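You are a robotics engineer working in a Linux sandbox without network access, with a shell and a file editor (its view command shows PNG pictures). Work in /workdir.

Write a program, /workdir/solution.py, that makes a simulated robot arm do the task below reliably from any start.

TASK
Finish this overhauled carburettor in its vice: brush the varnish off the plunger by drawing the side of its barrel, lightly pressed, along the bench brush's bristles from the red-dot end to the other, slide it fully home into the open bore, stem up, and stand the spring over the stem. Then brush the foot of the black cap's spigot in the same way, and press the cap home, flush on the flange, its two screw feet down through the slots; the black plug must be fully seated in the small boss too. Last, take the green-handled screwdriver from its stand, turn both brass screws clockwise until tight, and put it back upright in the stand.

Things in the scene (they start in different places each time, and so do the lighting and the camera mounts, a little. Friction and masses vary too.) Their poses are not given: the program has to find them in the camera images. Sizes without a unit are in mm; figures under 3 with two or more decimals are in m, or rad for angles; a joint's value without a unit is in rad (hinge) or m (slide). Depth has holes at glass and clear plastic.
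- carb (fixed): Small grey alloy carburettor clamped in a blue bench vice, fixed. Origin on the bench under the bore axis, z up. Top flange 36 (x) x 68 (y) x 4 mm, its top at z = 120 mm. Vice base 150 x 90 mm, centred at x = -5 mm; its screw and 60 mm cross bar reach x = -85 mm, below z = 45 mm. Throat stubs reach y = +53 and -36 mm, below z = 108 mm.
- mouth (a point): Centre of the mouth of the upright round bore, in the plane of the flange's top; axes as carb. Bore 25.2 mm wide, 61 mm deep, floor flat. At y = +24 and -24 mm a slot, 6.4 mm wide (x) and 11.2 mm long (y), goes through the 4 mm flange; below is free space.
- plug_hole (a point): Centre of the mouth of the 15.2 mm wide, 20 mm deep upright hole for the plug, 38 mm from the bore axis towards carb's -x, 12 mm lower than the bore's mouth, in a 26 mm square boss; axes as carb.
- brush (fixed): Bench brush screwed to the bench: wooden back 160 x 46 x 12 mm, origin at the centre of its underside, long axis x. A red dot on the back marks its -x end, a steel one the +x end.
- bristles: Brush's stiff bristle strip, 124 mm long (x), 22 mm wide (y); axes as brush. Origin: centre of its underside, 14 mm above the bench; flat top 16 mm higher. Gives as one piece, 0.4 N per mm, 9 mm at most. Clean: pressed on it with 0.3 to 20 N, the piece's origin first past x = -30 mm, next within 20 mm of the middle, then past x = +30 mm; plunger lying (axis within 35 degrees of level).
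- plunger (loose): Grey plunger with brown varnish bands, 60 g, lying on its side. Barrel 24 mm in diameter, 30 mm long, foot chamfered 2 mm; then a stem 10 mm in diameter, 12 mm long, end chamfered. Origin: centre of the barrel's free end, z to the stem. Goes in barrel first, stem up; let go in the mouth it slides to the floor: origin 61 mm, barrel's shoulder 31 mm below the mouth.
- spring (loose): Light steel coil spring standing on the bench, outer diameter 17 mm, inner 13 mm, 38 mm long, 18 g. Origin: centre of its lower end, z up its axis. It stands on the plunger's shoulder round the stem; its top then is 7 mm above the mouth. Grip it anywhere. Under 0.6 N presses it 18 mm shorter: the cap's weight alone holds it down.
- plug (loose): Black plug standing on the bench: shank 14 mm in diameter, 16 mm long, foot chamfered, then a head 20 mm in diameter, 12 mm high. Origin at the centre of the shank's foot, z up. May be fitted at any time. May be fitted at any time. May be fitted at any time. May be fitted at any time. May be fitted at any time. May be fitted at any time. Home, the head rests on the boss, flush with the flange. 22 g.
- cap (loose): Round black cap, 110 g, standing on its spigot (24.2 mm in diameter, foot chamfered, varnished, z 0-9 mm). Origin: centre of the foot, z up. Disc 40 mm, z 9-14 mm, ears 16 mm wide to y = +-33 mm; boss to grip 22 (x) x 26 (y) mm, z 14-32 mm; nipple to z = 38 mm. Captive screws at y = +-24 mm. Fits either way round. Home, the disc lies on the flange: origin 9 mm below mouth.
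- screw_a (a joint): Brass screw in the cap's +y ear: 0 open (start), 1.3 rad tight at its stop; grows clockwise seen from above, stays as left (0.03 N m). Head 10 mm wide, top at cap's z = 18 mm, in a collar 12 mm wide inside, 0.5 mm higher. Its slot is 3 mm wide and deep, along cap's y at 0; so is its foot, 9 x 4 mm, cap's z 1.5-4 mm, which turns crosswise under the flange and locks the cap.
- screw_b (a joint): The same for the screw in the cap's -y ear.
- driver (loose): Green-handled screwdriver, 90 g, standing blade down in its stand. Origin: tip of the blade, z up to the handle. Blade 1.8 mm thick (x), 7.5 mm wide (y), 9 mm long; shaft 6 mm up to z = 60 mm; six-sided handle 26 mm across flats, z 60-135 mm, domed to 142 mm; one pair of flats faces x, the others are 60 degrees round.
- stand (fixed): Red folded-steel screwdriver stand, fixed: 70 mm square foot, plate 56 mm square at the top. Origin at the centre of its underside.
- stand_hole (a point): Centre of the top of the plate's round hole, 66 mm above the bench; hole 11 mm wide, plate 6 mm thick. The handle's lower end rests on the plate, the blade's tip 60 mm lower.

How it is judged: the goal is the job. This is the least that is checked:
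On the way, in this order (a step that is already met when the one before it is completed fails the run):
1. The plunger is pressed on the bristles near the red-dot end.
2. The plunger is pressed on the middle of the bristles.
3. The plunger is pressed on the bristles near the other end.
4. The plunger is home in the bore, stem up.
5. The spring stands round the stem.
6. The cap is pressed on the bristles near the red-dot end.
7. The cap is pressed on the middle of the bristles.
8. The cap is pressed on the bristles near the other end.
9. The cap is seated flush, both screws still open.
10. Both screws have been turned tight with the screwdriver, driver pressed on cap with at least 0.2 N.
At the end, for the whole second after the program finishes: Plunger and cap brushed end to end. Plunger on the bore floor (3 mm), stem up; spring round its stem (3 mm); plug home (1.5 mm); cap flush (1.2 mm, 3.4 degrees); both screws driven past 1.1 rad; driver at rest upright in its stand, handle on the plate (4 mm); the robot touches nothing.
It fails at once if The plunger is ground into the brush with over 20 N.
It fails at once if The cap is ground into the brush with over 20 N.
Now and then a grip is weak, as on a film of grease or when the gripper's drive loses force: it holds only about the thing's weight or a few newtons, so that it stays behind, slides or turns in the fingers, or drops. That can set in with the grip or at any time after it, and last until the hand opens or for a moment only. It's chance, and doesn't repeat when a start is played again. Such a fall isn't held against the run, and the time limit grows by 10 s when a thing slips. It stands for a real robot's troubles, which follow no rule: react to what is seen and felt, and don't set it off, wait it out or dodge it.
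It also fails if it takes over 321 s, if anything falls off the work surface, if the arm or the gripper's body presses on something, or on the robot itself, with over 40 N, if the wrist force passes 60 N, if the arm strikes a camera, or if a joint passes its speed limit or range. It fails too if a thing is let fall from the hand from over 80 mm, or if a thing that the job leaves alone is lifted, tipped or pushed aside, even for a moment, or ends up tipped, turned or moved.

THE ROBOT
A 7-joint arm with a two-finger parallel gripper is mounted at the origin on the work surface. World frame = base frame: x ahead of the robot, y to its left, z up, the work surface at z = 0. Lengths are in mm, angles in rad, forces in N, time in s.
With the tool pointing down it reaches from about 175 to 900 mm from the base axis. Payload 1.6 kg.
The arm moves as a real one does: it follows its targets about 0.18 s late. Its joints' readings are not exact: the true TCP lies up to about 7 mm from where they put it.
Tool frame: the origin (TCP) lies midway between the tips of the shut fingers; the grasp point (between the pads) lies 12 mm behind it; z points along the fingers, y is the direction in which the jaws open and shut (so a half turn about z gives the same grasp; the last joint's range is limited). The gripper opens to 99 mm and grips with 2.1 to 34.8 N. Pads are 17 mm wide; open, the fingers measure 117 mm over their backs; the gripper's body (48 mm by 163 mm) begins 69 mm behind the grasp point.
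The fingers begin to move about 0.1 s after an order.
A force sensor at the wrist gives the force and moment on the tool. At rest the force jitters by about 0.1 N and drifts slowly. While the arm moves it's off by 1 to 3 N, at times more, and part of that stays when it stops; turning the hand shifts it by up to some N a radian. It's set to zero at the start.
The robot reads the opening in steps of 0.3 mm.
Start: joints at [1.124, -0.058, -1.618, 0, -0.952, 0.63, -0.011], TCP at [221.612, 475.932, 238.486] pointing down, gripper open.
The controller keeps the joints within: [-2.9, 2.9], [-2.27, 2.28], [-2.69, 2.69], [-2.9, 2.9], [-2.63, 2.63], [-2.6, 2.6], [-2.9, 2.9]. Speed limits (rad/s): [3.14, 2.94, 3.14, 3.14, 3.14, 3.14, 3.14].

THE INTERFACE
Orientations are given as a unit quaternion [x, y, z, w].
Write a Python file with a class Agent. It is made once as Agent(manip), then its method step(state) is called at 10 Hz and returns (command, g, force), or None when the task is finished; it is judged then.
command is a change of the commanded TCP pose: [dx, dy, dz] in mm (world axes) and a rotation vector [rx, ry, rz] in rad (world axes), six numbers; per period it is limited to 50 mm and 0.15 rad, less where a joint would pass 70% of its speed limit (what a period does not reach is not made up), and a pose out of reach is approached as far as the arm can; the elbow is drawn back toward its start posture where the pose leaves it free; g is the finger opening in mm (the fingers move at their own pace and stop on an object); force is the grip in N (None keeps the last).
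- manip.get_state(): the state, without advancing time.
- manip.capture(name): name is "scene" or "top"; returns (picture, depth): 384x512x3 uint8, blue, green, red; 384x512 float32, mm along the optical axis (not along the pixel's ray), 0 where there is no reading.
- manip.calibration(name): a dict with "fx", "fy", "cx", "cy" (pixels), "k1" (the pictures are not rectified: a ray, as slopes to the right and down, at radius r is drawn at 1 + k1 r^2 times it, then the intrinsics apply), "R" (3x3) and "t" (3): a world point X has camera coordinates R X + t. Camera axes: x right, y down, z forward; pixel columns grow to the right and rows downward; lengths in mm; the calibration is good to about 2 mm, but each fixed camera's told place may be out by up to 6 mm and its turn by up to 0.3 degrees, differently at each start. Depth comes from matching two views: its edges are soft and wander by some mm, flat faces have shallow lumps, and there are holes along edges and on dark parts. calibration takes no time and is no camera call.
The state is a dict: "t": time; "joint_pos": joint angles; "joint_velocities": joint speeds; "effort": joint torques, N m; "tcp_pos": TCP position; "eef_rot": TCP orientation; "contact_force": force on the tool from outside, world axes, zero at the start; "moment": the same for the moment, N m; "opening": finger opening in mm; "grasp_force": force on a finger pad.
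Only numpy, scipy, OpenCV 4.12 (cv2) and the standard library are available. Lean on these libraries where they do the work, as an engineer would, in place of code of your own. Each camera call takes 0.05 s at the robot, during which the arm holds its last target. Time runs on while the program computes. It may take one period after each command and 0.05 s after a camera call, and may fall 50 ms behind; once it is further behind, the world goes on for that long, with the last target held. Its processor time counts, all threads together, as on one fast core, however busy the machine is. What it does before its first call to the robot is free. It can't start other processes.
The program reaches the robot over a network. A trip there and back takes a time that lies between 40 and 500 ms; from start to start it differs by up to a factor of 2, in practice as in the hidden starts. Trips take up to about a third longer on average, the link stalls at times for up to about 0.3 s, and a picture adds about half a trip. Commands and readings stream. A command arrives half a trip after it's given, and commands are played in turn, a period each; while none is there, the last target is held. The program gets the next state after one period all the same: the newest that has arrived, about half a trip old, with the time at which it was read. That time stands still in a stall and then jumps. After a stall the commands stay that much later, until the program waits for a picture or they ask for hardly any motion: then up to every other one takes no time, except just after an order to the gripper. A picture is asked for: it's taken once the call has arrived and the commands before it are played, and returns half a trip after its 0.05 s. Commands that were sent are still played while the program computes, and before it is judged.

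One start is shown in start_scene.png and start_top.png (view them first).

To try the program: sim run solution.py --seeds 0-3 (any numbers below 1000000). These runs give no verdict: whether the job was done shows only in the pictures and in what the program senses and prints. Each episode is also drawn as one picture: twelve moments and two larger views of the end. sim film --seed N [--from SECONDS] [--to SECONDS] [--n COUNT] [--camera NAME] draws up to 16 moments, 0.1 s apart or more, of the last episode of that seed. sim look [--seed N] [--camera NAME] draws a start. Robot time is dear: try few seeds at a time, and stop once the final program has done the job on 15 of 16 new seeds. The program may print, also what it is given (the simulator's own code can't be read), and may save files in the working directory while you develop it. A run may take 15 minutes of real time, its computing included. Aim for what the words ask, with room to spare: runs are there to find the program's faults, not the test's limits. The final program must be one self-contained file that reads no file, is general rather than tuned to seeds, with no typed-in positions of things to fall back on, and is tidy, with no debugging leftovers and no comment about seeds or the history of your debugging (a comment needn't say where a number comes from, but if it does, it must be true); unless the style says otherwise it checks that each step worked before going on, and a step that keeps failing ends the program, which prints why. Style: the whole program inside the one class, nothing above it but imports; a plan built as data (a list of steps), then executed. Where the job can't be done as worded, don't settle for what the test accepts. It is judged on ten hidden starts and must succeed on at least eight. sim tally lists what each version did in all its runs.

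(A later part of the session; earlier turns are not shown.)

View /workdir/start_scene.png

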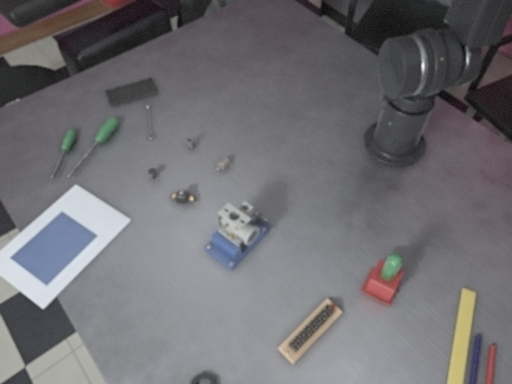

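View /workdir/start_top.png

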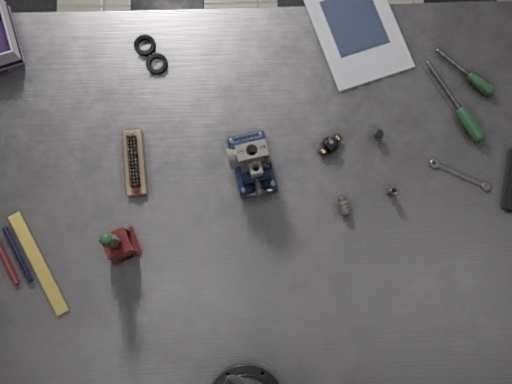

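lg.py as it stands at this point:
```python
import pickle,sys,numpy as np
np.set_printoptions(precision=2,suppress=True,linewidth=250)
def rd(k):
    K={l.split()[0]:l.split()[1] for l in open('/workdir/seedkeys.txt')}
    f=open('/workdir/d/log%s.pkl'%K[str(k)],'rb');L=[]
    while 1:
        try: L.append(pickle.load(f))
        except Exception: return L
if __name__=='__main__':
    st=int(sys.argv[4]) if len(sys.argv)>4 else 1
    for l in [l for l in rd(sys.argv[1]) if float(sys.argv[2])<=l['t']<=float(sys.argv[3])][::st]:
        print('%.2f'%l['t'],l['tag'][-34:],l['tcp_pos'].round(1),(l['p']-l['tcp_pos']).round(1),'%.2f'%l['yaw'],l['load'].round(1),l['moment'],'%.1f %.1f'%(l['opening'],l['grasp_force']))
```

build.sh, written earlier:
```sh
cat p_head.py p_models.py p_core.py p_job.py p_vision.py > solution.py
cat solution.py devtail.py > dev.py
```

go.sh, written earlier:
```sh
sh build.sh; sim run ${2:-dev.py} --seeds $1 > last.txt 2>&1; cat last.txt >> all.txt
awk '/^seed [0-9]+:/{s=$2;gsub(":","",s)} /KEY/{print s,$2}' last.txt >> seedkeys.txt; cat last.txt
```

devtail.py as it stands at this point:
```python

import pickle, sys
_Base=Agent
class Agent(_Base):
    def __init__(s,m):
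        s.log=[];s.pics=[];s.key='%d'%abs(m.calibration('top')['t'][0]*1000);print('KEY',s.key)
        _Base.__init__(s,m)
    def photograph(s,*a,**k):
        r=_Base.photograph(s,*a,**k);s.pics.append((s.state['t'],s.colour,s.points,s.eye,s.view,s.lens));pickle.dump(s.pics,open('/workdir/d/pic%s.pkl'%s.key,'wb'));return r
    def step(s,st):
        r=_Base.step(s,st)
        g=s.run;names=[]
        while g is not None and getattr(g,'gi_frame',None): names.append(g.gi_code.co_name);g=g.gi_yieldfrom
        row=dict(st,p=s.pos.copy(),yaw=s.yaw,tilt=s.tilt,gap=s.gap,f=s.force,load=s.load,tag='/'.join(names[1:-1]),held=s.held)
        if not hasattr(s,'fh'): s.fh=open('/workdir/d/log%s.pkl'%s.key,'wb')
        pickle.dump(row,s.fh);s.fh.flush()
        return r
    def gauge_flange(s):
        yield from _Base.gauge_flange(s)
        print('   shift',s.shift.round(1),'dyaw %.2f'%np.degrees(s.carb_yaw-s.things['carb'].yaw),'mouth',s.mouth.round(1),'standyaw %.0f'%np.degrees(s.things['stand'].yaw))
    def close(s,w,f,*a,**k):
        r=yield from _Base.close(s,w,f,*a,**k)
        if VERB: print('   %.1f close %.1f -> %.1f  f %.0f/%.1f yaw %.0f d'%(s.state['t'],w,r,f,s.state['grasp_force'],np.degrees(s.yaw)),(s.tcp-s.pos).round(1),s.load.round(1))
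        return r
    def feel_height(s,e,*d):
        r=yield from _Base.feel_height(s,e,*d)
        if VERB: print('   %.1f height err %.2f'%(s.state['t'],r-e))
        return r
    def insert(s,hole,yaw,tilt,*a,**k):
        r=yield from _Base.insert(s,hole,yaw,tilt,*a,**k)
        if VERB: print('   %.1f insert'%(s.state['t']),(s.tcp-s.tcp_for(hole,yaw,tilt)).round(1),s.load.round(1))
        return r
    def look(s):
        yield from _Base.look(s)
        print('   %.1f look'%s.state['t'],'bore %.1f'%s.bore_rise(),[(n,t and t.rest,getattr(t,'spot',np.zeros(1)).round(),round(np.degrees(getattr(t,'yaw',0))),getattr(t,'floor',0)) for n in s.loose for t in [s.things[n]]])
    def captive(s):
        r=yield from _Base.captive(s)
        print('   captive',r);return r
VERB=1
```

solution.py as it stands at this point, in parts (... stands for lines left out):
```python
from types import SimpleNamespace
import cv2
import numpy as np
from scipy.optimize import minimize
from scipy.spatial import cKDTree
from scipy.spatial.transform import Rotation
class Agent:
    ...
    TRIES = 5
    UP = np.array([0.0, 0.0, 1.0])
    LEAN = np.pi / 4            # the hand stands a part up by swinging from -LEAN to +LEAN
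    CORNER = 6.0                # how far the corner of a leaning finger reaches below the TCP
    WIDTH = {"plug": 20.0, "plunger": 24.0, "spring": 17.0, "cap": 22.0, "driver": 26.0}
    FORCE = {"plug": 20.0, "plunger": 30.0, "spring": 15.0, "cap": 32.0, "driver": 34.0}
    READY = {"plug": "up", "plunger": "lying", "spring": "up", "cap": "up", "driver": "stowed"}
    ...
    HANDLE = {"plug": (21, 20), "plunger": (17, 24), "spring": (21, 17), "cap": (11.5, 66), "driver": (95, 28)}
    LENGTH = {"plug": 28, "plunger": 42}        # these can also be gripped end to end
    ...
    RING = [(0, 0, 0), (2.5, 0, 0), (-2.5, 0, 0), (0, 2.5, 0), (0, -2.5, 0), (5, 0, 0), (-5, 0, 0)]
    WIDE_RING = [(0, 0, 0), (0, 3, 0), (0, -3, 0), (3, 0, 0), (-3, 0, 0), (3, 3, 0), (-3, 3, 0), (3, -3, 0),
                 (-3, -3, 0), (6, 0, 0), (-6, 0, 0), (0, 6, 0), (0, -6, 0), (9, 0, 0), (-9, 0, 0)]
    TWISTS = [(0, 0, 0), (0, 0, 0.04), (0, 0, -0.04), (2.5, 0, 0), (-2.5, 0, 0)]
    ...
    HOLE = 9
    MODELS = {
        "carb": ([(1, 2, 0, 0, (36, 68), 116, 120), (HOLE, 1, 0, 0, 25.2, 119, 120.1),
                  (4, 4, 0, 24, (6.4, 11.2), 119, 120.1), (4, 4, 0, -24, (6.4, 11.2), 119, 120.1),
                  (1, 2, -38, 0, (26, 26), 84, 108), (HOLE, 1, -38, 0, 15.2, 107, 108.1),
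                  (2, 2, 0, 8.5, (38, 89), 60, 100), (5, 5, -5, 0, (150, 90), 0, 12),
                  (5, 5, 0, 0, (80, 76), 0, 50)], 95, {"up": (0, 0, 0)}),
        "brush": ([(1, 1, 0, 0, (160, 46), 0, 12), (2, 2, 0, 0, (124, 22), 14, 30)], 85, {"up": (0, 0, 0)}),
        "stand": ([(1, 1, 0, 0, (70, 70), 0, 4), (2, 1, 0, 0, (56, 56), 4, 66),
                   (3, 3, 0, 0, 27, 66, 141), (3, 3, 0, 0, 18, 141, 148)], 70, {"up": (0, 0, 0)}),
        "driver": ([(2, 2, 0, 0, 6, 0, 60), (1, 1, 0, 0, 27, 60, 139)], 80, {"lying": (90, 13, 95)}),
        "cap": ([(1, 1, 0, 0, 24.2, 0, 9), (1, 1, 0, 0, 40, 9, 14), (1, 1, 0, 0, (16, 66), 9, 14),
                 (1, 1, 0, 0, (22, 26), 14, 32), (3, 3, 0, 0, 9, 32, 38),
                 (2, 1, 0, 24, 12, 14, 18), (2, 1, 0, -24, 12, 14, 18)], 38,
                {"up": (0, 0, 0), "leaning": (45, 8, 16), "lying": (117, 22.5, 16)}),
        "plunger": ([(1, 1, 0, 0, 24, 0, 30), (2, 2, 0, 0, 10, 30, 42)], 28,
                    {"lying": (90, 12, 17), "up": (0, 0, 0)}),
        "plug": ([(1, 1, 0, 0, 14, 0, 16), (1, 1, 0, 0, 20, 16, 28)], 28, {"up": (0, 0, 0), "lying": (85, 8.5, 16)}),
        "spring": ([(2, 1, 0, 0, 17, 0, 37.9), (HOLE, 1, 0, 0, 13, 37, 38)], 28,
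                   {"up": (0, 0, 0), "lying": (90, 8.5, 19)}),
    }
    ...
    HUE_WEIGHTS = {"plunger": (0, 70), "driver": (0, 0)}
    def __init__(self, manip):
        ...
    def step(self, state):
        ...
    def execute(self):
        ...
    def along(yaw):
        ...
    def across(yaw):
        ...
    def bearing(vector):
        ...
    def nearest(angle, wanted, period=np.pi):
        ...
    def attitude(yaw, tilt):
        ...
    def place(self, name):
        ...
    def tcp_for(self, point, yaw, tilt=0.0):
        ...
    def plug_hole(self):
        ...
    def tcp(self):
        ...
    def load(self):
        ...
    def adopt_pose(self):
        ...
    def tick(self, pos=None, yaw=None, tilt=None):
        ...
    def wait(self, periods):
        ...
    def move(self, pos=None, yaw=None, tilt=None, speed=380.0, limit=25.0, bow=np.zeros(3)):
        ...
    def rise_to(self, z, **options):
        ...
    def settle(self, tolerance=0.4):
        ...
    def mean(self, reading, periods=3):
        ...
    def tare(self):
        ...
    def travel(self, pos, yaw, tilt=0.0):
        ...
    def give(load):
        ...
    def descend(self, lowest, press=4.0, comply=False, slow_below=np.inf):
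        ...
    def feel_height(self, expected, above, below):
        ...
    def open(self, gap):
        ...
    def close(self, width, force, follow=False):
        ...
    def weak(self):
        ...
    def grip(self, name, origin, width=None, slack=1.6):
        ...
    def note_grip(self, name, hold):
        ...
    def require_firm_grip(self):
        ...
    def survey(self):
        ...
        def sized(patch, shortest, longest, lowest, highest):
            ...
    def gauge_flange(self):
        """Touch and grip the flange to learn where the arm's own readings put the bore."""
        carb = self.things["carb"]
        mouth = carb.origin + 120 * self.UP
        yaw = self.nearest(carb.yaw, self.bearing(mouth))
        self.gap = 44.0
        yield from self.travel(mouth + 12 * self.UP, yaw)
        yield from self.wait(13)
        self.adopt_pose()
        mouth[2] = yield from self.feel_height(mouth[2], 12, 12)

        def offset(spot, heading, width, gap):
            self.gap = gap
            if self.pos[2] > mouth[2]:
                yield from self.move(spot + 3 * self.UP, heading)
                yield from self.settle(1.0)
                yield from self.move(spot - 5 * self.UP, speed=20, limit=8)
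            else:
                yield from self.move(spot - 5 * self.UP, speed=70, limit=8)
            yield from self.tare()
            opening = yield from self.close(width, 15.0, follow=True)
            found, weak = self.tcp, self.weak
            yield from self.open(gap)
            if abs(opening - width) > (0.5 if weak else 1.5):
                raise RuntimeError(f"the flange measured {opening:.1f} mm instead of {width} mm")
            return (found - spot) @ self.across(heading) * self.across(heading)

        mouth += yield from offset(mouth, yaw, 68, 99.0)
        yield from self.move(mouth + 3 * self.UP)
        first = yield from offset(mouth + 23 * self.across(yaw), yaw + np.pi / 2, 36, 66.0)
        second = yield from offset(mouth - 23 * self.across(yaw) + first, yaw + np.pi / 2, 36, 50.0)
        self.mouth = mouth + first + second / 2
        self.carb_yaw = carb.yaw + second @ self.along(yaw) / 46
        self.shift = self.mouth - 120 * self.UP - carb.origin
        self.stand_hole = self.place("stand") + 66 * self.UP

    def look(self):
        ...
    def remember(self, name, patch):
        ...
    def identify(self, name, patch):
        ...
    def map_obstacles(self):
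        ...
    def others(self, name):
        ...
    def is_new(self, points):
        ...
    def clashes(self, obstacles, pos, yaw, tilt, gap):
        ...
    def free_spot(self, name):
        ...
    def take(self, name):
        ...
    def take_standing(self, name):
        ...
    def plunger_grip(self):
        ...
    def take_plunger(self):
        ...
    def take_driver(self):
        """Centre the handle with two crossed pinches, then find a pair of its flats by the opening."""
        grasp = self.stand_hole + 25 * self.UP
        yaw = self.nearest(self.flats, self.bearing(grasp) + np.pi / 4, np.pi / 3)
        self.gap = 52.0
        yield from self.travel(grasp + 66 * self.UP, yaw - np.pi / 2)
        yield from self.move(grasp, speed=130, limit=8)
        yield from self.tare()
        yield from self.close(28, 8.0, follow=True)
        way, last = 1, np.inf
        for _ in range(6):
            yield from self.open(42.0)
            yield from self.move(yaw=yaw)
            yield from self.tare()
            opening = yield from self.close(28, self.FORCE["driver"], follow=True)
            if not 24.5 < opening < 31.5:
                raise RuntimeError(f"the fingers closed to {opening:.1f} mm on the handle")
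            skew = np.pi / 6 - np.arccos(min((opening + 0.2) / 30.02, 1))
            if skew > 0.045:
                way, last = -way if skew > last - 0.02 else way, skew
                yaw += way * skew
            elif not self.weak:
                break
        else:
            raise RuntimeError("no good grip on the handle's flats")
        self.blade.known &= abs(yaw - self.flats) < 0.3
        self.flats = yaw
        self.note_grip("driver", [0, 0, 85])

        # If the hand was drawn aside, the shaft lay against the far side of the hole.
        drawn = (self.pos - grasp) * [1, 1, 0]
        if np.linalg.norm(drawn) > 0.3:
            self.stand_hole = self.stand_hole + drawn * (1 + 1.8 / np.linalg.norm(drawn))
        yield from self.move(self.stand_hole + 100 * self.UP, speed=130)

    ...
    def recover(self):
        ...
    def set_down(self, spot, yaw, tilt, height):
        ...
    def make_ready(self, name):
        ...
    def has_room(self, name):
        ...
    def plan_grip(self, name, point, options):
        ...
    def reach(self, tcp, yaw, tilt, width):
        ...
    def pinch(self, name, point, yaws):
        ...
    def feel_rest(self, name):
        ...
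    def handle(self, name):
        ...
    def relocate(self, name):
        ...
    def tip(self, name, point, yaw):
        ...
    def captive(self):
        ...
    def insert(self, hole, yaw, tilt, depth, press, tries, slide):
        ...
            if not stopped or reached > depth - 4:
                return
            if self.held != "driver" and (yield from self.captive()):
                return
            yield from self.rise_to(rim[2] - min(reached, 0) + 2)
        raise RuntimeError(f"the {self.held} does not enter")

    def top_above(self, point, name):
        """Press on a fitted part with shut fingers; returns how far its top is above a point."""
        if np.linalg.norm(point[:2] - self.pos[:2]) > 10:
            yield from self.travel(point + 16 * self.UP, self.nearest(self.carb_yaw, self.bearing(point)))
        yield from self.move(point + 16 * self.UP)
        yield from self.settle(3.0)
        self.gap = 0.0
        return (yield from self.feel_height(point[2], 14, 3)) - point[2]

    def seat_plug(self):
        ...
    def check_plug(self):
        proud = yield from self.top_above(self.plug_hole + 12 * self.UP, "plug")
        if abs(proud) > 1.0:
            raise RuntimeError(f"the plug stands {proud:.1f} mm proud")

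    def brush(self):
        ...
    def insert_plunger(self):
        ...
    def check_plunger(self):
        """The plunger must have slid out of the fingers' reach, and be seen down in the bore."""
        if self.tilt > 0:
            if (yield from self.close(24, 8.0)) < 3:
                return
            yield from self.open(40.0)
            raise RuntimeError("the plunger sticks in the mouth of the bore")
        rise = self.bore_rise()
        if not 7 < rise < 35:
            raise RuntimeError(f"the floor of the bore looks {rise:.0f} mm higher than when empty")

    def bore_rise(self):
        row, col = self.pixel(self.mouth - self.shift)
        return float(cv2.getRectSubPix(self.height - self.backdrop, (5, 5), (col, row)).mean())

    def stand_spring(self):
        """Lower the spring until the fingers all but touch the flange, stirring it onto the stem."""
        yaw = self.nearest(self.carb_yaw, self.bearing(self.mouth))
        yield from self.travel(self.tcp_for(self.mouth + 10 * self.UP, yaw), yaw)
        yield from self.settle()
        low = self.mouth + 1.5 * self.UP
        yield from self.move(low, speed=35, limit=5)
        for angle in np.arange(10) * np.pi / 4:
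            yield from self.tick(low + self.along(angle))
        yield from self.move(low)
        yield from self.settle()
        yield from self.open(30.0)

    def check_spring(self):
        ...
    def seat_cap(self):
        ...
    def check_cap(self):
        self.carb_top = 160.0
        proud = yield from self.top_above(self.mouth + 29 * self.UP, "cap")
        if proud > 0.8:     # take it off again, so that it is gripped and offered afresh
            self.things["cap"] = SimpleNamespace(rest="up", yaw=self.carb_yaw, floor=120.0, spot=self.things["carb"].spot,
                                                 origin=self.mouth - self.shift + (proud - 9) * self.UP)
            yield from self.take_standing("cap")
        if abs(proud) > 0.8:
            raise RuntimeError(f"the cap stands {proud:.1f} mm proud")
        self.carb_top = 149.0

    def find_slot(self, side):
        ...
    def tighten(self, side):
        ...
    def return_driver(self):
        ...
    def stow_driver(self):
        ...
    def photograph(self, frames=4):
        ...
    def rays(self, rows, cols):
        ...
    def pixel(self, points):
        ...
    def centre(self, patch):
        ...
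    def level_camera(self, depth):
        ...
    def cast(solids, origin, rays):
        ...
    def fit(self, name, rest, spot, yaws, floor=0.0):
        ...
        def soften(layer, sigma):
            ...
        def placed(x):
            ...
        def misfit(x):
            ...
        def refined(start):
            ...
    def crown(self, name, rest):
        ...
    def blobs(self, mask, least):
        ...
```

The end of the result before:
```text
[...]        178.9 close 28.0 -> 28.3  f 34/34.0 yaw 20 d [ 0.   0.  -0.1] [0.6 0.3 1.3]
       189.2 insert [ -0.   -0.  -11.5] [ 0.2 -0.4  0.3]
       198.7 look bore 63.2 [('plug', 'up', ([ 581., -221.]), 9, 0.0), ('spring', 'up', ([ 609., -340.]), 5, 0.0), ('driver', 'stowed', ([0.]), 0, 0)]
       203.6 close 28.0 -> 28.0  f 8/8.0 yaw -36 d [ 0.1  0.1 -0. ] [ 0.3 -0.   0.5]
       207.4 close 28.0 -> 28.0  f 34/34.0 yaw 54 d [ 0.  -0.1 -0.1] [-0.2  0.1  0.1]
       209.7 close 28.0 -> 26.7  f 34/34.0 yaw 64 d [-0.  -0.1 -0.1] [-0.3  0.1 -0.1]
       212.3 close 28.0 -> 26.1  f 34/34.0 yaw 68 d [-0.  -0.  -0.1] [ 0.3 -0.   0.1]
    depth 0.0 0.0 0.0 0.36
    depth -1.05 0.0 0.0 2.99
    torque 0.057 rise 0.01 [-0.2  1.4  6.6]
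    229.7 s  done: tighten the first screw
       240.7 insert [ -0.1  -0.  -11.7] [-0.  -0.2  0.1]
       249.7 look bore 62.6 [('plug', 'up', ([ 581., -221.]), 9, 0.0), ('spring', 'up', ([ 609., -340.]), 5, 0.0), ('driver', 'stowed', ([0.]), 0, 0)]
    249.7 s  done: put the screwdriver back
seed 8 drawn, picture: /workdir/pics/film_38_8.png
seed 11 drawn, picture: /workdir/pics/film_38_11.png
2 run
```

```bash
cd /workdir; python3 - <<'E'
from lg import *
for s in (4,5,6,7,8,9,10,11):
    L=rd(s)
    X=[l for l in L if 'insert_plunger' in l['tag'] and l['tag'].endswith('descend')]
    G=[l for l in L if 'take_plunger' in l['tag']]
    F=np.array([l['load'] for l in X])
    print(s,X[0]['joint_pos'],(X[-1]['tcp_pos']-X[0]['tcp_pos']).round(1),abs(F).max(0),[l['opening'] for l in G[-6:]],X[0]['opening'])
E
python3 lg.py 11 44 51 3
```

```text
4 [ 0.01 -0.52 -2.35  0.03 -0.62 -0.1  -0.05] [  0.1  -0.5 -22.1] [1.35 3.02 1.06] [31.823999999999998, 27.472, 23.392, 23.119999999999997, 23.119999999999997, 23.119999999999997] 23.119999999999997
5 [ 0.06 -0.54 -2.36  0.03 -0.64 -0.11 -0.05] [  0.   -0.1 -22.2] [0.51 0.94 0.45] [30.192, 26.112, 23.392, 23.392, 23.392, 23.392] 23.392
6 [-0.02 -0.63 -2.42  0.03 -0.65 -0.08 -0.05] [  0.2  -1.6 -21.8] [2.08 3.93 4.55] [28.016, 23.936, 23.119999999999997, 23.119999999999997, 23.119999999999997, 23.119999999999997] 23.119999999999997
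7 [ 0.07 -0.59 -2.4   0.03 -0.63 -0.08 -0.05] [ -0.3  -0.  -21.9] [0.29 0.27 0.37] [30.736, 26.928, 23.119999999999997, 23.119999999999997, 23.119999999999997, 23.119999999999997] 23.119999999999997
8 [ 0.09 -0.67 -2.44  0.04 -0.68 -0.09 -0.05] [  0.2   0.  -21.9] [0.4  0.35 0.24] [31.28, 27.2, 23.392, 23.392, 23.392, 23.392] 23.392
9 [-0.03 -0.55 -2.37  0.03 -0.6  -0.07 -0.05] [  0.5  -1.9 -21.9] [2.13 5.   4.4 ] [27.744, 23.664, 23.119999999999997, 23.119999999999997, 23.119999999999997, 23.119999999999997] 23.119999999999997
10 [-0.04 -0.52 -2.36  0.03 -0.6  -0.08 -0.05] [  0.3  -0.4 -21.9] [0.62 2.11 0.62] [28.832, 24.479999999999997, 23.119999999999997, 23.119999999999997, 23.119999999999997, 23.119999999999997] 23.119999999999997
11 [ 0.   -0.73 -2.46  0.04 -0.73 -0.11 -0.05] [  0.2  -2.1 -22.4] [3.38 4.45 5.7 ] [28.832, 25.024, 23.119999999999997, 23.119999999999997, 23.119999999999997, 23.119999999999997] 23.119999999999997
44.07 sert_plunger/insert/insert/descend [515.2  16.3 156.8] [-0.1  0.  -0.9] 0.03 [0.  0.1 0. ] [-0.02  0.48 -0.  ] 23.1 29.8
44.37 sert_plunger/insert/insert/descend [515.   16.3 156.5] [ 0.   0.  -3.1] 0.03 [-0.1 -0.   0.1] [-0.03  0.49 -0.  ] 23.1 29.8
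44.67 sert_plunger/insert/insert/descend [514.8  16.3 154. ] [ 0.2  0.  -2.9] 0.03 [ 0.1 -0.  -0. ] [-0.    0.47  0.  ] 23.1 29.8
44.96 sert_plunger/insert/insert/descend [514.9  16.3 152. ] [ 0.1  0.  -3.3] 0.03 [ 0.  -0.2 -0. ] [-0.03  0.48  0.01] 23.1 29.8
45.27 sert_plunger/insert/insert/descend [515.   16.3 150.1] [ 0.   0.  -3.4] 0.03 [-0.1 -0.2 -0. ] [-0.02  0.49 -0.  ] 23.1 29.8
45.57 sert_plunger/insert/insert/descend [515.   16.3 148. ] [ 0.   0.  -3.4] 0.03 [ 0.1 -0.2  0.1] [-0.03  0.48  0.  ] 23.1 29.8
45.87 sert_plunger/insert/insert/descend [515.   16.3 145.7] [ 0.   0.  -1.7] 0.03 [ 0.1 -0.  -0.1] [-0.03  0.48  0.  ] 23.1 29.8
46.17 sert_plunger/insert/insert/descend [515.1  16.3 144.8] [-0.  0. -2.] 0.03 [ 0.1 -0.1  0.1] [-0.01  0.47 -0.01] 23.1 29.8
46.48 sert_plunger/insert/insert/descend [515.   16.3 143.3] [ 0.1  0.  -1.6] 0.03 [-0.  -0.2  0.1] [-0.03  0.48 -0.  ] 23.1 29.8
46.77 sert_plunger/insert/insert/descend [515.1  16.2 142.1] [-0.   0.  -1.9] 0.03 [ 0.2 -0.4  0.5] [-0.05  0.45 -0.03] 23.1 29.8
47.07 sert_plunger/insert/insert/descend [515.7  16.  141.5] [-0.7  0.1 -0.9] 0.03 [-1.7 -2.6  3.7] [-0.35  0.26 -0.32] 23.1 29.9
47.37 sert_plunger/insert/insert/descend [515.8  15.9 141.2] [-1.1 -0.2 -0.9] 0.03 [-2.1 -3.7  5.7] [-0.49  0.1  -0.45] 23.1 29.9
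47.67 sert_plunger/insert/insert/descend [514.8  15.6 140.2] [-0.2 -0.6 -0.6] 0.03 [ 2.4 -4.5  0.9] [-0.7  -0.01 -0.6 ] 23.1 29.8
47.97 sert_plunger/insert/insert/descend [514.5  15.3 139.6] [ 0.6 -0.8 -1.5] 0.03 [ 3.  -3.2  0.7] [-0.49 -0.02 -0.45] 23.1 29.8
48.26 sert_plunger/insert/insert/descend [514.5  15.  138.3] [ 1.  -0.8 -1.7] 0.03 [ 2.1 -1.5  0.6] [-0.26  0.08 -0.22] 23.1 29.8
48.57 sert_plunger/insert/insert/descend [514.6  14.6 136.3] [ 0.9 -0.5 -1.2] 0.03 [0.9 0.1 0.3] [0.01 0.35 0.01] 23.1 29.8
48.87 sert_plunger/insert/insert/descend [515.   14.3 135.1] [ 0.5 -0.1 -1.3] 0.03 [-0.1 -0.   0.2] [-0.02  0.49  0.01] 23.1 29.8
49.17 nsert_plunger/captive/captive/move [515.4  14.2 134. ] [0.1 1.  0.2] 0.03 [0.  0.1 0.2] [-0.01  0.47  0.  ] 23.1 29.8
49.47 nsert_plunger/captive/captive/wait [515.5  14.2 133.7] [-0.   1.9  0.9] 0.03 [0.1 0.3 0.4] [-0.01  0.47  0.01] 23.1 29.8
49.76 nsert_plunger/captive/captive/mean [515.3  15.4 133.9] [0.2 0.8 0.8] 0.03 [ 0.5 -3.7 -0.6] [-0.6   0.48 -0.5 ] 23.1 29.8
50.07 nsert_plunger/captive/captive/move [515.2  15.4 134.1] [ 0.4 -3.3  0.5] 0.03 [ 0.6 -5.4 -1.1] [-0.85  0.54 -0.71] 23.1 29.7
50.37 nsert_plunger/captive/captive/wait [515.5  15.1 134.5] [ 0.1 -2.9  0.2] 0.03 [0.  0.3 0.3] [-0.01  0.48  0.01] 23.1 29.8
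50.67 nsert_plunger/captive/captive/mean [515.5  13.8 134.7] [ 0.1 -1.6 -0. ] 0.03 [-0.5  6.7  0.7] [0.92 0.48 0.84] 23.1 29.9
50.97 insert_plunger/settle [515.5  13.8 134.7] [-0.   0.4 -0. ] 0.03 [-0.7  6.4  0.6] [0.89 0.5  0.82] 23.1 29.9
```

```bash
cd /workdir; python3 - <<'E'
import re
s=open('p_job.py').read()
s=re.sub(r'\n *print\("(depth|torque).*','',s)
s=s.replace("""        self.gap = 44.0
        yield from self.travel(mouth + 12 * self.UP, yaw)
""","""        yield from self.travel(mouth + 12 * self.UP, yaw)
        self.gap = 44.0
""")
s=s.replace("""            if not 24.5 < opening < 31.5:
                raise RuntimeError(f"the fingers closed to {opening:.1f} mm on the handle")
            skew = np.pi / 6 - np.arccos(min((opening + 0.2) / 30.02, 1))
            if skew > 0.045:
                way, last = -way if skew > last - 0.02 else way, skew
                yaw += way * skew
            elif not self.weak:
                break
        else:
            raise RuntimeError("no good grip on the handle's flats")""","""            skew = np.pi / 6 - np.arccos(min((opening + 0.2) / 30.02, 1))
            if skew > 0.045:
                way, last = -way if skew > last - 0.02 else way, skew
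                yaw += way * skew
            elif opening > 24.5 and not self.weak:
                break
        else:
            yield from self.open(52.0)
            raise RuntimeError(f"no good grip on the handle's flats: the fingers closed to {opening:.1f} mm")""")
s=s.replace("""            if (yield from self.close(24, 8.0)) < 3:
                return
            yield from self.open(40.0)
            raise RuntimeError("the plunger sticks in the mouth of the bore")
        rise = self.bore_rise()
""","""            if (yield from self.close(24, self.FORCE["plunger"])) > 3:
                raise RuntimeError("the plunger sticks in the mouth of the bore")
            return
        row, col = self.pixel(self.mouth - self.shift)
        rise = cv2.getRectSubPix(self.height - self.backdrop, (5, 5), (col, row)).mean()
""")
s=s.replace('''"""The plunger must have slid out of the fingers' reach, and be seen down in the bore."""''','''"""Just let go, the plunger must have slid out of reach; after a fall, it must be seen in the bore."""''')
a=s.index("    def bore_rise");b=s.index("    def stand_spring");s=s[:a]+s[b:]
s=s.replace("def top_above(self, point, name)","def top_above(self, point)").replace(', "plug")\n        if abs(proud)',')\n        if abs(proud)').replace('self.UP, "cap")','self.UP)')
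open('p_job.py','w').write(s)
s=open('devtail.py').read()
s=s.replace("'bore %.1f'%s.bore_rise(),","")
s=s.replace("VERB=1","""    def find_slot(s,side):
        r=yield from _Base.find_slot(s,side)
        print('   %.1f slot'%s.state['t'],r,vars(s.blade));return r
    def mean(s,n,k=3):
        r=yield from _Base.mean(s,n,k)
        if n=='moment':
            if k==6: print('   torque %.3f'%(r[2]-s.z0),s.load.round(1))
            s.z0=r[2]
        return r
VERB=1""")
open('devtail.py','w').write(s)
E
sh build.sh; awk 'length>120{print FILENAME": "FNR": "length}' solution.py; cat p_job.py | sed -n 1,400p
```

```bash
cd /workdir; sh go.sh 100-105 | grep -v "^ *[0-9.]* \(close\|height\)\|done:\|KEY\|printed" | sed 's/array//g'
```

```text
solution.py: 753: 132
solution.py: 945: 122
solution.py: 963: 125
    # ------------------------------------------------------------------ finding things

    def survey(self):
        """Find the fixtures and the parts among the clutter, by size, colour and model fit."""
        self.photograph()
        self.state = self.manip.get_state()
        self.adopt_pose()
        self.park = (self.pos, self.yaw)
        yield from self.tick()
        height, points = self.height, self.points
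        blue, green, red = np.moveaxis(np.log(self.colour + 10), 2, 0)
        bench = (np.abs(height) < 4) & (height != 0)
        warmth = red - blue - np.median((red - blue)[bench])
        ruddy = red - green - np.median((red - green)[bench])
        patches = [b for b in self.blobs(height > 9, 25) if np.linalg.norm(self.centre(b)) < 850]

        def sized(patch, shortest, longest, lowest, highest):
            flat = points[patch][:, :2]
            length = np.ptp(flat @ np.linalg.eigh(np.cov(flat.T))[1][:, 1])
            return shortest < length < longest and lowest < height[patch].max() < highest

        circle = np.arange(24) * np.pi / 12
        wanted = {      # test for a patch, height above which its centre is taken, yaws to try
            "carb": (lambda b: sized(b, 100, 240, 114, 135) and (warmth[b] < -0.1).sum() > 150, 113, circle),
            "stand": (lambda b: sized(b, 40, 150, 135, 170) and (ruddy[b] > 0.1).sum() > 150, 130, circle[:6]),
            "brush": (lambda b: sized(b, 125, 190, 24, 45) and (warmth[b] > 0.08).sum() > 100, 20, circle[:12]),
            "cap": (lambda b: sized(b, 40, 85, 30, 48), 20, circle[:12]),
            "plunger": (lambda b: sized(b, 28, 58, 18, 34) and warmth[b].mean() > 0.025, 15, circle[::2]),
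        }
        self.things, self.imprints = {}, {}
        for name, (test, top, yaws) in wanted.items():
            fits = [(self.fit(name, self.READY.get(name, "up"), self.centre(b & (height > top)), yaws), b)
                    for b in patches if test(b)]
            if not fits:
                raise RuntimeError(f"the {name} is not in sight")
            self.things[name], patch = max(fits, key=lambda pair: pair[0].gain / pair[0].blank)
            self.remember(name, patch)

        brush = self.things["brush"]
        ends = [self.pixel(brush.origin + sign * 71 * self.along(brush.yaw) + 12 * self.UP) for sign in (-1, 1)]
        reds = [cv2.getRectSubPix(ruddy, (5, 5), (col, row)).mean() for row, col in ends]
        brush.yaw += np.pi * (reds[1] > reds[0])

        # The plug shows a wide, evenly black disc; the steel spring is dark only in its hollow.
        grey = self.colour.mean(axis=2)
        disc = cv2.getStructuringElement(cv2.MORPH_ELLIPSE, (7, 7))
        lightness = cv2.dilate(grey, disc) / cv2.medianBlur(grey.astype(np.uint8), 31)
        small = [b for b in patches if sized(b, 10, 38, 17, 42)
                 and min(np.linalg.norm(self.centre(b) - thing.spot) for thing in self.things.values()) > 30]
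        if len(small) < 2:
            raise RuntimeError("the plug and the spring are not both in sight")
        small.sort(key=lambda b: np.linalg.norm(self.centre(b) - self.things["cap"].spot))
        for name, patch in zip(("plug", "spring"), sorted(small[:2], key=lambda b: lightness[b].min())):
            self.things[name] = self.fit(name, "up", self.centre(patch), [0.0])
            self.remember(name, patch)

        spots = np.array([thing.spot for thing in self.things.values()])
        self.work_area = (spots.min(axis=0), spots.max(axis=0))
        self.backdrop = np.maximum(height, 0)
        for name in ("plug", "plunger", "spring", "cap"):
            row, col = self.pixel(self.things[name].origin + 10 * self.UP)
            cv2.circle(self.backdrop, (int(col), int(row)), 19, 0, -1)
        self.things["driver"] = SimpleNamespace(rest="stowed")
        self.stand_hole, self.flats = None, self.things["stand"].yaw
        self.map_obstacles()

    def gauge_flange(self):
        """Touch and grip the flange to learn where the arm's own readings put the bore."""
        carb = self.things["carb"]
        mouth = carb.origin + 120 * self.UP
        yaw = self.nearest(carb.yaw, self.bearing(mouth))
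        yield from self.travel(mouth + 12 * self.UP, yaw)
        self.gap = 44.0
        yield from self.wait(13)
        self.adopt_pose()
        mouth[2] = yield from self.feel_height(mouth[2], 12, 12)

        def offset(spot, heading, width, gap):
            self.gap = gap
            if self.pos[2] > mouth[2]:
                yield from self.move(spot + 3 * self.UP, heading)
                yield from self.settle(1.0)
                yield from self.move(spot - 5 * self.UP, speed=20, limit=8)
            else:
                yield from self.move(spot - 5 * self.UP, speed=70, limit=8)
            yield from self.tare()
            opening = yield from self.close(width, 15.0, follow=True)
            found, weak = self.tcp, self.weak
            yield from self.open(gap)
            if abs(opening - width) > (0.5 if weak else 1.5):
                raise RuntimeError(f"the flange measured {opening:.1f} mm instead of {width} mm")
            return (found - spot) @ self.across(heading) * self.across(heading)

        mouth += yield from offset(mouth, yaw, 68, 99.0)
        yield from self.move(mouth + 3 * self.UP)
        first = yield from offset(mouth + 23 * self.across(yaw), yaw + np.pi / 2, 36, 66.0)
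        second = yield from offset(mouth - 23 * self.across(yaw) + first, yaw + np.pi / 2, 36, 50.0)
        self.mouth = mouth + first + second / 2
        self.carb_yaw = carb.yaw + second @ self.along(yaw) / 46
        self.shift = self.mouth - 120 * self.UP - carb.origin
        self.stand_hole = self.place("stand") + 66 * self.UP

    def look(self):
        """Draw the arm out of the view and find the parts that are not fitted yet."""
        yield from self.travel(*self.park)
        yield from self.settle(5.0)
        self.photograph()
        self.map_obstacles()
        handle = (self.height > 136) & (np.linalg.norm(self.points[..., :2] - self.things["stand"].spot, axis=2) < 14)
        moved = []
        for name in self.loose:
            patch, heights = self.imprints.get(name, (None, None))
            if name == "driver" and handle.sum() > 20:
                self.things[name] = SimpleNamespace(rest="stowed")
            elif name != self.handled and patch is not None and np.mean(np.abs(self.height[patch] - heights)) < 3:
                self.height[cv2.dilate(patch.astype(np.uint8), np.ones((3, 3), np.uint8)) > 0] = 0
            else:
                moved.append(name)
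        seats = [(point - self.shift)[:2] for point in (self.mouth, self.plug_hole)]
        raised = self.height - cv2.dilate(self.backdrop, np.ones((3, 3), np.uint8))
        patches = [b for b in self.blobs(raised > 7, 18) if 200 < np.linalg.norm(self.centre(b)) < 850
                   and min(np.linalg.norm(self.centre(b) - seat) for seat in seats) > 16]
        for name in sorted(moved, key=list(self.MODELS).index):
            fits = [(self.identify(name, patch), k) for k, patch in enumerate(patches[:4])]
            self.things[name], k = max(fits, key=lambda pair: pair[0].gain, default=(None, 0))
            self.imprints.pop(name, None)
            if fits:
                self.remember(name, patches.pop(k))
        yield from self.tick()

    def remember(self, name, patch):
        """Keep a part's outline, to tell later whether it has been disturbed."""
        self.imprints[name] = (patch, self.height[patch])

    def identify(self, name, patch):
        """The likeliest pose of a part in a patch of the last photograph."""
        floor = float(np.median(self.backdrop[patch]))
        floor *= floor > 5
        yaws = np.arange(12) * np.pi / 6
        if name in ("plug", "spring"):      # too small to tell upright from lying: left to the fingers
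            thing = self.fit(name, "up", self.centre(patch), [0.0], floor)
            thing.rest, thing.lying = "unsure", self.fit(name, "lying", self.centre(patch), yaws, floor)
            return thing
        return max((self.fit(name, rest, self.centre(patch), yaws, floor) for rest in self.MODELS[name][2]),
                   key=lambda f: f.gain)

    def map_obstacles(self):
        """Keep the points of the last photograph that stand above the bench."""
        self.obstacles = self.points[cv2.erode(self.height, np.ones((2, 2), np.uint8)) > 7]

    def others(self, name):
        """Obstacle points in the arm's coordinates, without those of the named part."""
        points, thing = self.obstacles, self.things[name]
        if thing and thing.rest != "stowed":
            reach = 100 if name == "driver" else self.MODELS[name][1]
            own = np.linalg.norm(points[:, :2] - thing.spot, axis=1) < reach
            points = points[~(own & (points[:, 2] < thing.floor + 45) & self.is_new(points))]
        return points + self.shift

    def is_new(self, points):
        rows, cols = np.clip(np.round(self.pixel(points)).astype(int).T, 0, np.array(self.backdrop.shape) - 1).T
        return points[:, 2] > self.backdrop[rows, cols] + 5

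    def clashes(self, obstacles, pos, yaw, tilt, gap):
        """How many obstacle points the fingers and the body would meet, coming straight down to a pose."""
        fingers = np.meshgrid((-6, 0, 6), np.outer((-1, 1), (gap / 2 + 2, gap / 2 + 7)), np.arange(-80, 1, 8))
        body = np.meshgrid(np.arange(-26, 27, 6.5), np.arange(-84, 85, 7), np.arange(-173, -76, 8))
        near, counts = obstacles[np.linalg.norm(obstacles[:, :2] - pos[:2], axis=1) < 180], []
        for grid in (fingers, body):
            hull = pos + self.attitude(yaw, tilt).apply(np.stack(grid, axis=-1).reshape(-1, 3))
            tall = near[near[:, 2] > hull[:, 2].min()]
            under = cKDTree(hull[:, :2]).query_ball_point(tall[:, :2], 4.6)
            counts.append(sum(bool(found) and hull[found, 2].min() < top for top, found in zip(tall[:, 2], under)))
        return np.array(counts)

    def free_spot(self, name):
        """The nearest place in the work area with room to handle a part with a leaning hand."""
        low, high = self.work_area
        spots = np.mgrid[low[0]:high[0]:12, low[1]:high[1]:12].reshape(2, -1).T + self.shift[:2]
        reach = np.linalg.norm(spots, axis=1)
        spots, reach = spots[(reach > 470) & (reach < 650)], reach[(reach > 470) & (reach < 650)]
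        points = self.others(name)
        small, tall = cKDTree(points[:, :2]), cKDTree(points[points[:, 2] > 55, :2])
        outward = spots / reach[:, None]
        room = np.min([small.query(spots + step * outward)[0] - 55
                       for step in ((-70, -35, 0, 40) if name == "driver" else (0, 30))]
                      + [tall.query(spots + step * outward)[0] - 105 for step in (-90, 0, 90)], axis=0)
        best = np.argmax(np.minimum(room, 0) - 0.01 * np.linalg.norm(spots - self.pos[:2], axis=1))
        return np.r_[spots[best], self.shift[2]]

    # ------------------------------------------------------------------ picking up

    def take(self, name):
        self.handled = name
        yield from self.make_ready(name)
        if name == "driver":
            yield from self.take_driver()
        elif name == "plunger":
            yield from self.take_plunger()
        else:
            yield from self.take_standing(name)

    def take_standing(self, name):
        """Centre a standing part with one pinch, then grip it a quarter turn further round."""
        low, high, width = {"plug": (12, 18.5, 20), "spring": (5, 29, 17), "cap": (22, 16.5, 26)}[name]
        foot = self.place(name)
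        radial = self.bearing(foot)
        yaw = self.nearest(self.things[name].yaw, radial) if name == "cap" else radial + np.pi / 4
        self.gap = width + 22.0
        yield from self.travel(foot + 45 * self.UP, yaw)
        yield from self.move(foot + low * self.UP, speed=70, limit=8)
        yield from self.settle(0.6)
        opening = yield from self.close(width, 14.0)
        yield from self.open(width + 20.0)
        if not width - 1.6 < opening < width + 4:
            raise RuntimeError(f"the fingers closed to {opening:.1f} mm on the {name}")
        yield from self.move(foot + max(low, high) * self.UP, yaw - np.copysign(np.pi / 2, yaw - radial))
        yield from self.move(foot + high * self.UP)
        yield from self.settle()
        yield from self.grip(name, foot)

    def plunger_grip(self):
        """Heading of the lying plunger, and the point on its axis where the TCP goes."""
        foot = self.place("plunger")
        yaw = self.nearest(self.things["plunger"].yaw, self.bearing(foot), 2 * np.pi)
        return yaw, foot + 19.5 * self.along(yaw)

    def take_plunger(self):
        """Grip the barrel near its shoulder, the hand leaning so that it can later be stood up."""
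        foot = self.place("plunger")
        yaw, spot = self.plunger_grip()
        self.gap = 46.0
        yield from self.travel(spot + 30 * self.UP, yaw, -self.LEAN)
        touch = yield from self.feel_height(self.shift[2] + self.CORNER, 5, 6)
        foot[2] = touch - self.CORNER + 12
        yield from self.settle()
        yield from self.grip("plunger", foot)

    def take_driver(self):
        """Centre the handle with two crossed pinches, then find a pair of its flats by the opening."""
        grasp = self.stand_hole + 25 * self.UP
        yaw = self.nearest(self.flats, self.bearing(grasp) + np.pi / 4, np.pi / 3)
        self.gap = 52.0
        yield from self.travel(grasp + 66 * self.UP, yaw - np.pi / 2)
        yield from self.move(grasp, speed=130, limit=8)
        yield from self.tare()
        yield from self.close(28, 8.0, follow=True)
        way, last = 1, np.inf
        for _ in range(6):
            yield from self.open(42.0)
            yield from self.move(yaw=yaw)
            yield from self.tare()
            opening = yield from self.close(28, self.FORCE["driver"], follow=True)
            skew = np.pi / 6 - np.arccos(min((opening + 0.2) / 30.02, 1))
            if skew > 0.045:
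                way, last = -way if skew > last - 0.02 else way, skew
                yaw += way * skew
            elif opening > 24.5 and not self.weak:
                break
        else:
            yield from self.open(52.0)
            raise RuntimeError(f"no good grip on the handle's flats: the fingers closed to {opening:.1f} mm")
        self.blade.known &= abs(yaw - self.flats) < 0.3
        self.flats = yaw
        self.note_grip("driver", [0, 0, 85])

        # If the hand was drawn aside, the shaft lay against the far side of the hole.
        drawn = (self.pos - grasp) * [1, 1, 0]
        if np.linalg.norm(drawn) > 0.3:
            self.stand_hole = self.stand_hole + drawn * (1 + 1.8 / np.linalg.norm(drawn))
        yield from self.move(self.stand_hole + 100 * self.UP, speed=130)

    # ------------------------------------------------------------------ putting things right

    def recover(self):
        """Put down whatever is in the hand, and look where everything is now."""
        yield from self.wait(4)
        if self.gap == 0 and self.state["opening"] > 3 and self.hold is not None:
            self.held, self.grip_width = self.handled, self.state["opening"]
            if self.held == "driver" and self.driver_upright:
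                yield from self.return_driver()
            else:
                spot = self.free_spot(self.held)
                yield from self.set_down(spot, self.bearing(spot), self.grip_tilt, 42)
        yield from self.open(max(self.gap, 30.0))
        yield from self.look()

    def set_down(self, spot, yaw, tilt, height):
        """Feel down to the bench from a TCP height, and let go of the part in the hand."""
        yield from self.travel(spot + height * self.UP, yaw, tilt)
        yield from self.tare()
        yield from self.descend(spot[2], 3.0, slow_below=-np.inf)
        yield from self.rise_to(self.tcp[2] + 0.2)
        yield from self.wait(3)
        self.gap = self.state["opening"]
        self.held = None
        for _ in range(6):
            self.gap += 3
            yield from self.tick()
        yield from self.wait(3)

    def make_ready(self, name):
        """Bring a part that has fallen back into a pose from which it can be taken as usual."""
        for _ in range(4):
            if not self.things[name]:
                raise RuntimeError(f"the {name} is nowhere to be seen")
            if self.things[name].rest == "unsure":
                yield from self.feel_rest(name)
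            if self.things[name].rest == self.READY[name] and self.has_room(name):
                return
            point, yaw = yield from self.relocate(name)
            if self.things[name].rest != self.READY[name]:
                yield from self.tip(name, point, yaw)
            yield from self.look()
        raise RuntimeError(f"the {name} could not be set right")

    def has_room(self, name):
        """Whether the usual grip on a part is free."""
        if name == "driver":
            return True
        if name == "plunger":
            yaw, spot = self.plunger_grip()
            poses = [(spot - 4 * self.UP, yaw, -self.LEAN)]
            if abs(yaw - self.bearing(spot)) > 1.05 or self.things[name].floor or not 380 < np.linalg.norm(spot) < 680:
                return False
        else:
            poses = [(self.place(name) + 12 * self.UP, yaw, 0.0) for yaw in np.arange(4) * np.pi / 4]
        return all(self.clashes(self.others(name), *pose, 44).sum() < 4 for pose in poses)

    def plan_grip(self, name, point, options):
        """Of the (yaw, width) options for gripping a point, each with several tilts, the one with most room."""
        obstacles, floor = self.others(name), self.things[name].floor + self.shift[2]
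        radial, grips = self.bearing(point), []
        for rank, (yaw, width) in enumerate(options):
            yaw = self.nearest(yaw, radial)
            for tilt in (0.0, -0.45, 0.45):
                tcp = point + 6 * self.attitude(yaw, tilt).apply(self.UP)
                tcp[2] = max(tcp[2], floor + 2.5 + 8.5 * abs(np.sin(tilt)))
                fingers, body = self.clashes(obstacles, tcp, yaw, tilt, width + 16)
                if body < 3:
                    grips.append((fingers + 3 * body + 3 * abs(tilt) + 0.1 * rank, tcp, yaw, tilt, width))
                if fingers + body == rank == tilt == 0:
                    return grips[0][1:]
        if not grips:
            raise RuntimeError(f"the {name} lies where the hand cannot get at it")
        return min(grips, key=lambda grip: grip[0])[1:]

    def reach(self, tcp, yaw, tilt, width):
        """Bring the open fingers down round something, by feel."""
        self.gap = width + 16.0
        if np.linalg.norm(tcp[:2] - self.pos[:2]) > 20 or abs(yaw - self.yaw) + abs(tilt - self.tilt) > 0.1:
            yield from self.travel(tcp + 24 * self.UP, yaw, tilt)
        yield from self.move(np.r_[tcp[:2], max(tcp[2], self.pos[2])], yaw, tilt)
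        yield from self.tare()
        if (yield from self.descend(tcp[2], 3.0, slow_below=-np.inf)):
            yield from self.rise_to(self.tcp[2] + 0.5)

    def pinch(self, name, point, yaws):
        """Measure what is at a point with a light pinch, and let go again."""
        yield from self.reach(*self.plan_grip(name, point, [(yaw, 26) for yaw in yaws]))
        opening = yield from self.close(16, 8.0)
        yield from self.open(42.0)
        return opening

    def feel_rest(self, name):
        """Tell by touch whether the plug or the spring stands, and where a lying plug's head is."""
        thing, foot = self.things[name], self.place(name)
        opening = yield from self.pinch(name, foot + 29.5 * self.UP, thing.lying.yaw + np.arange(4) * np.pi / 4)
        if opening > 22:
            raise RuntimeError(f"what was taken for the {name} is {opening:.0f} mm wide")
        if opening > 12:
            thing.rest = "over" if name == "plug" and opening < 17 else "up"
            if thing.rest == "over":
                thing.origin, thing.axis = thing.origin + 28 * self.UP, -self.UP
            return
        thing = self.things[name] = thing.lying
        if name == "plug":
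            end = np.r_[thing.spot + 11 * thing.axis[:2], thing.floor + 9] + self.shift
            if (yield from self.pinch(name, end, [thing.yaw])) < 17.5:
                thing.yaw += np.pi
                thing.axis = thing.axis * [-1, -1, 1]
                thing.origin[:2] = thing.spot - 13 * thing.axis[:2]

    def handle(self, name):
        """Where on its axis a misplaced part is gripped, and its width there."""
        rest = self.things[name].rest
        return (8, 14) if rest == "over" else (27, 26) if (name, rest) == ("cap", "up") else self.HANDLE[name]

    def relocate(self, name):
        """Carry a part to a free spot, its top away from the robot; returns its grip point and heading."""
        thing = self.things[name]
        height, width = self.handle(name)
        point, options = self.place(name) + height * thing.axis, [(thing.yaw, width)]
        upright = thing.rest in ("up", "over")
        if upright:
            options += [(thing.yaw + np.pi / 2, 22)] if name == "cap" else [(thing.yaw + k * np.pi / 6, width) for k in range(1, 6)]
        elif name in self.LENGTH:
            options.append((thing.yaw + np.pi / 2, self.LENGTH[name]))
        tcp, yaw, tilt, width = self.plan_grip(name, point, options)
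        if not upright and width == self.LENGTH.get(name):
```

```text
seed 100: ran (186.05 s, 0.19 s of it while the program computed)
  peaks (forces smoothed over 0.04 s; joint_speed as a share of its limit): {'wrist_N': 21.84, 'joint_speed': 0.6}
       shift [4.1 9.  3.5] dyaw 0.50 mouth [556.9  25.5 123.5] standyaw 77
       37.7 insert [  0.2  -0.  -16.2] [-1.7 -0.1  7.9]
       72.5 insert [ 0.4 -0.7 -8.5] [-0.5 -0.4  0.2]
       captive True
       126.4 insert [ 0.3  0.  -8.9] [-1.6 -0.3  9.4]
       148.6 slot 0.0 {'known': True, 'turn': 0.0, 'offset': 0.0}
       torque 0.060 [-0.9  2.4  7.2]
       160.4 slot 0.0 {'known': True, 'turn': 0.0, 'offset': 0.0}
       torque 0.063 [-1.4  1.4  7.4]
       175.9 insert [ -0.1  -0.  -11.6] [0.2 0.1 0.2]
       184.7 look [('driver', 'stowed', ([0.]), 0, 0)]
seed 101: ran (219.55 s, 0.47 s of it while the program computed)
  peaks (forces smoothed over 0.04 s; joint_speed as a share of its limit): {'wrist_N': 14.89, 'joint_speed': 0.54}
       shift [4.2 0.8 3.4] dyaw 0.06 mouth [564.1   2.9 123.4] standyaw 11
       37.9 insert [  0.2  -0.1 -16. ] [-1.4  0.3  7.4]
       69.5 insert [ 0.  -0.5 -8.5] [ 1.1 -1.3  0.3]
       captive True
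    111.2 s  could not brush the cap: the cap has shifted 5.8 mm in the fingers
       123.5 look [('cap', 'up', ([494., 172.]), 109, 0.0), ('driver', 'stowed', ([0.]), 0, 0)]
       151.2 insert [ 0.3 -0.1 -8.7] [-1.5  0.1  7.9]
       179.5 slot 0.0 {'known': True, 'turn': -1.0471975511965976, 'offset': 0.0}
       torque 0.071 [0.2 1.1 6.6]
       193.9 slot 0.0 {'known': True, 'turn': -1.0471975511965976, 'offset': 0.9}
       torque 0.069 [0.3 1.3 6.6]
       209.9 insert [ -0.2  -0.  -11.9] [ 0.2 -0.  -0.1]
       218.2 look [('driver', 'stowed', ([0.]), 0, 0)]
seed 102: ran (193.34 s, 0.23 s of it while the program computed)
  peaks (forces smoothed over 0.04 s; joint_speed as a share of its limit): {'wrist_N': 10.32, 'joint_speed': 0.57}
       shift [1.5 2.7 3.4] dyaw 0.29 mouth [513.   24.4 123.4] standyaw 80
       captive True
       38.1 insert [ -0.3  -0.6 -10.9] [1.1 5.5 1.1]
       69.6 insert [-0.  -0.  -8.8] [-0.2 -0.4 -0. ]
       captive True
       124.0 insert [ 0.5  0.  -8.9] [-1.6  0.2  9. ]
       153.8 slot 0.0 {'known': True, 'turn': 0.0, 'offset': 0.0}
       torque 0.065 [-0.2  1.1  6. ]
       167.1 slot 0.0 {'known': True, 'turn': 0.0, 'offset': 0.9}
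       torque 0.070 [0.1 1.  6.4]
       183.1 insert [ -0.1   0.1 -11.7] [-0.2  0.6  0. ]
       192.0 look [('driver', 'stowed', ([0.]), 0, 0)]
seed 103: ran (198.16 s, 0.21 s of it while the program computed)
  peaks (forces smoothed over 0.04 s; joint_speed as a share of its limit): {'wrist_N': 12.58, 'joint_speed': 0.56}
       shift [ 5.7 -2.   3.3] dyaw -0.32 mouth [523.2 -10.  123.3] standyaw 14
       38.7 insert [  0.4  -0.1 -16.2] [-1.2  0.4  8.1]
       71.8 insert [ 0.2 -2.2 -8.8] [0.1 0.3 0.2]
       captive True
       125.2 insert [ 0.5 -0.  -8.9] [-1.7  0.2  9.3]
       160.9 slot 0.0 {'known': True, 'turn': 0.0, 'offset': -0.9}
       torque 0.069 [-1.9  1.2  8. ]
       173.0 slot 0.0 {'known': True, 'turn': 0.0, 'offset': -0.45}
       torque 0.059 [-1.6  0.7  8.7]
       188.0 insert [ -0.1   0.  -11.7] [-0.2 -0.  -0. ]
       196.8 look [('driver', 'stowed', ([0.]), 0, 0)]
seed 104: ran (205.07 s, 0.19 s of it while the program computed)
  peaks (forces smoothed over 0.04 s; joint_speed as a share of its limit): {'wrist_N': 11.07, 'joint_speed': 0.58}
       shift [4.  0.9 3.4] dyaw -0.03 mouth [557.1  34.7 123.4] standyaw 1
       37.1 insert [  0.2  -0.  -16.1] [-1.7  0.   8.5]
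       69.5 insert [-0.  -0.4 -8.9] [ 0.7 -1.   0.4]
       captive True
       122.7 insert [ 0.4  0.  -8.8] [-1.7 -0.1  8.6]
       150.0 slot 0.0 {'known': True, 'turn': 0.0, 'offset': 0.0}
       torque 0.051 [-0.2  1.4  6.2]
       162.2 slot 0.0 {'known': True, 'turn': 0.0, 'offset': 0.0}
       torque 0.013 [1.  0.9 6.3]
       173.3 slot 1.3 {'known': True, 'turn': 0.0, 'offset': 0.0}
       torque 0.023 [1.6 0.6 6.6]
       181.6 slot 1.3 {'known': True, 'turn': 0.0, 'offset': 0.0}
       torque 0.031 [ 0.7 -0.   6.3]
       195.2 insert [ -0.2  -0.  -11.8] [-0.4 -0.1  0.1]
       203.7 look [('driver', 'stowed', ([0.]), 0, 0)]
seed 105: stopped at 331.01 s: out of time (331.01 s, 0.17 s of it while the program computed)
  peaks (forces smoothed over 0.04 s; joint_speed as a share of its limit): {'wrist_N': 11.03, 'joint_speed': 0.54}
       shift [-1.7  1.1  3.4] dyaw 0.42 mouth [543.8  63.2 123.4] standyaw 14
       37.4 insert [  0.3  -0.  -16.1] [-1.5  0.1  8.4]
       68.5 insert [ 0.1 -0.2 -8.6] [ 1.1 -1.4  0.4]
       captive True
       122.5 insert [ 0.4 -0.  -8.8] [-1.6 -0.4  9.2]
       154.2 slot 0.0 {'known': True, 'turn': 0.0, 'offset': 0.0}
       torque 0.041 [0.  1.2 7.3]
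       164.6 slot 1.3 {'known': True, 'turn': 0.0, 'offset': 0.0}
       torque 0.042 [0.3 1.3 7. ]
       174.6 slot 0.0 {'known': True, 'turn': 0.0, 'offset': 0.0}
       torque -0.016 [0.9 1.4 6. ]
       185.2 slot 1.3 {'known': True, 'turn': 0.0, 'offset': 0.0}
       torque -0.000 [0.8 0.9 6.4]
       193.3 slot 1.3 {'known': True, 'turn': 0.0, 'offset': 0.0}
       torque 0.009 [0.4 0.4 6.5]
    196.6 s  could not tighten the second screw: the screw does not come up against its stop
       207.2 insert [ -0.1  -0.  -11.7] [-0.3  0.1  0.4]
       216.2 look [('driver', 'stowed', ([0.]), 0, 0)]
       232.9 slot 1.3 {'known': True, 'turn': 0.0, 'offset': 0.0}
       torque 0.021 [0.7 0.9 6.5]
       241.2 slot 1.3 {'known': True, 'turn': 0.0, 'offset': 0.0}
       torque 0.014 [0.8 0.3 6.9]
       249.5 slot 1.3 {'known': True, 'turn': 0.0, 'offset': 0.0}
       torque 0.010 [0.8 0.9 6. ]
    252.8 s  could not tighten the second screw: the screw does not come up against its stop
       263.4 insert [ -0.1  -0.  -11.7] [-0.4  0.1 -0.2]
       272.6 look [('driver', 'stowed', ([0.]), 0, 0)]
       289.4 slot 1.3 {'known': True, 'turn': 0.0, 'offset': 0.0}
       torque 0.009 [0.8 0.3 6.6]
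       297.6 slot 1.3 {'known': True, 'turn': 0.0, 'offset': 0.0}
       torque 0.018 [0.9 0.7 6.6]
       306.1 slot 1.3 {'known': True, 'turn': 0.0, 'offset': 0.0}
       torque 0.009 [0.9 0.8 6.6]
    309.5 s  could not tighten the second screw: the screw does not come up against its stop
       320.3 insert [ -0.1  -0.  -11.6] [-0.4  0.1  0.2]
       329.1 look [('driver', 'stowed', ([0.]), 0, 0)]
seed 100 drawn, picture: /workdir/pics/film_44_100.png
seed 101 drawn, picture: /workdir/pics/film_44_101.png
seed 102 drawn, picture: /workdir/pics/film_44_102.png
seed 103 drawn, picture: /workdir/pics/film_44_103.png
seed 104 drawn, picture: /workdir/pics/film_44_104.png
seed 105 drawn, picture: /workdir/pics/film_44_105.png
6 run
```

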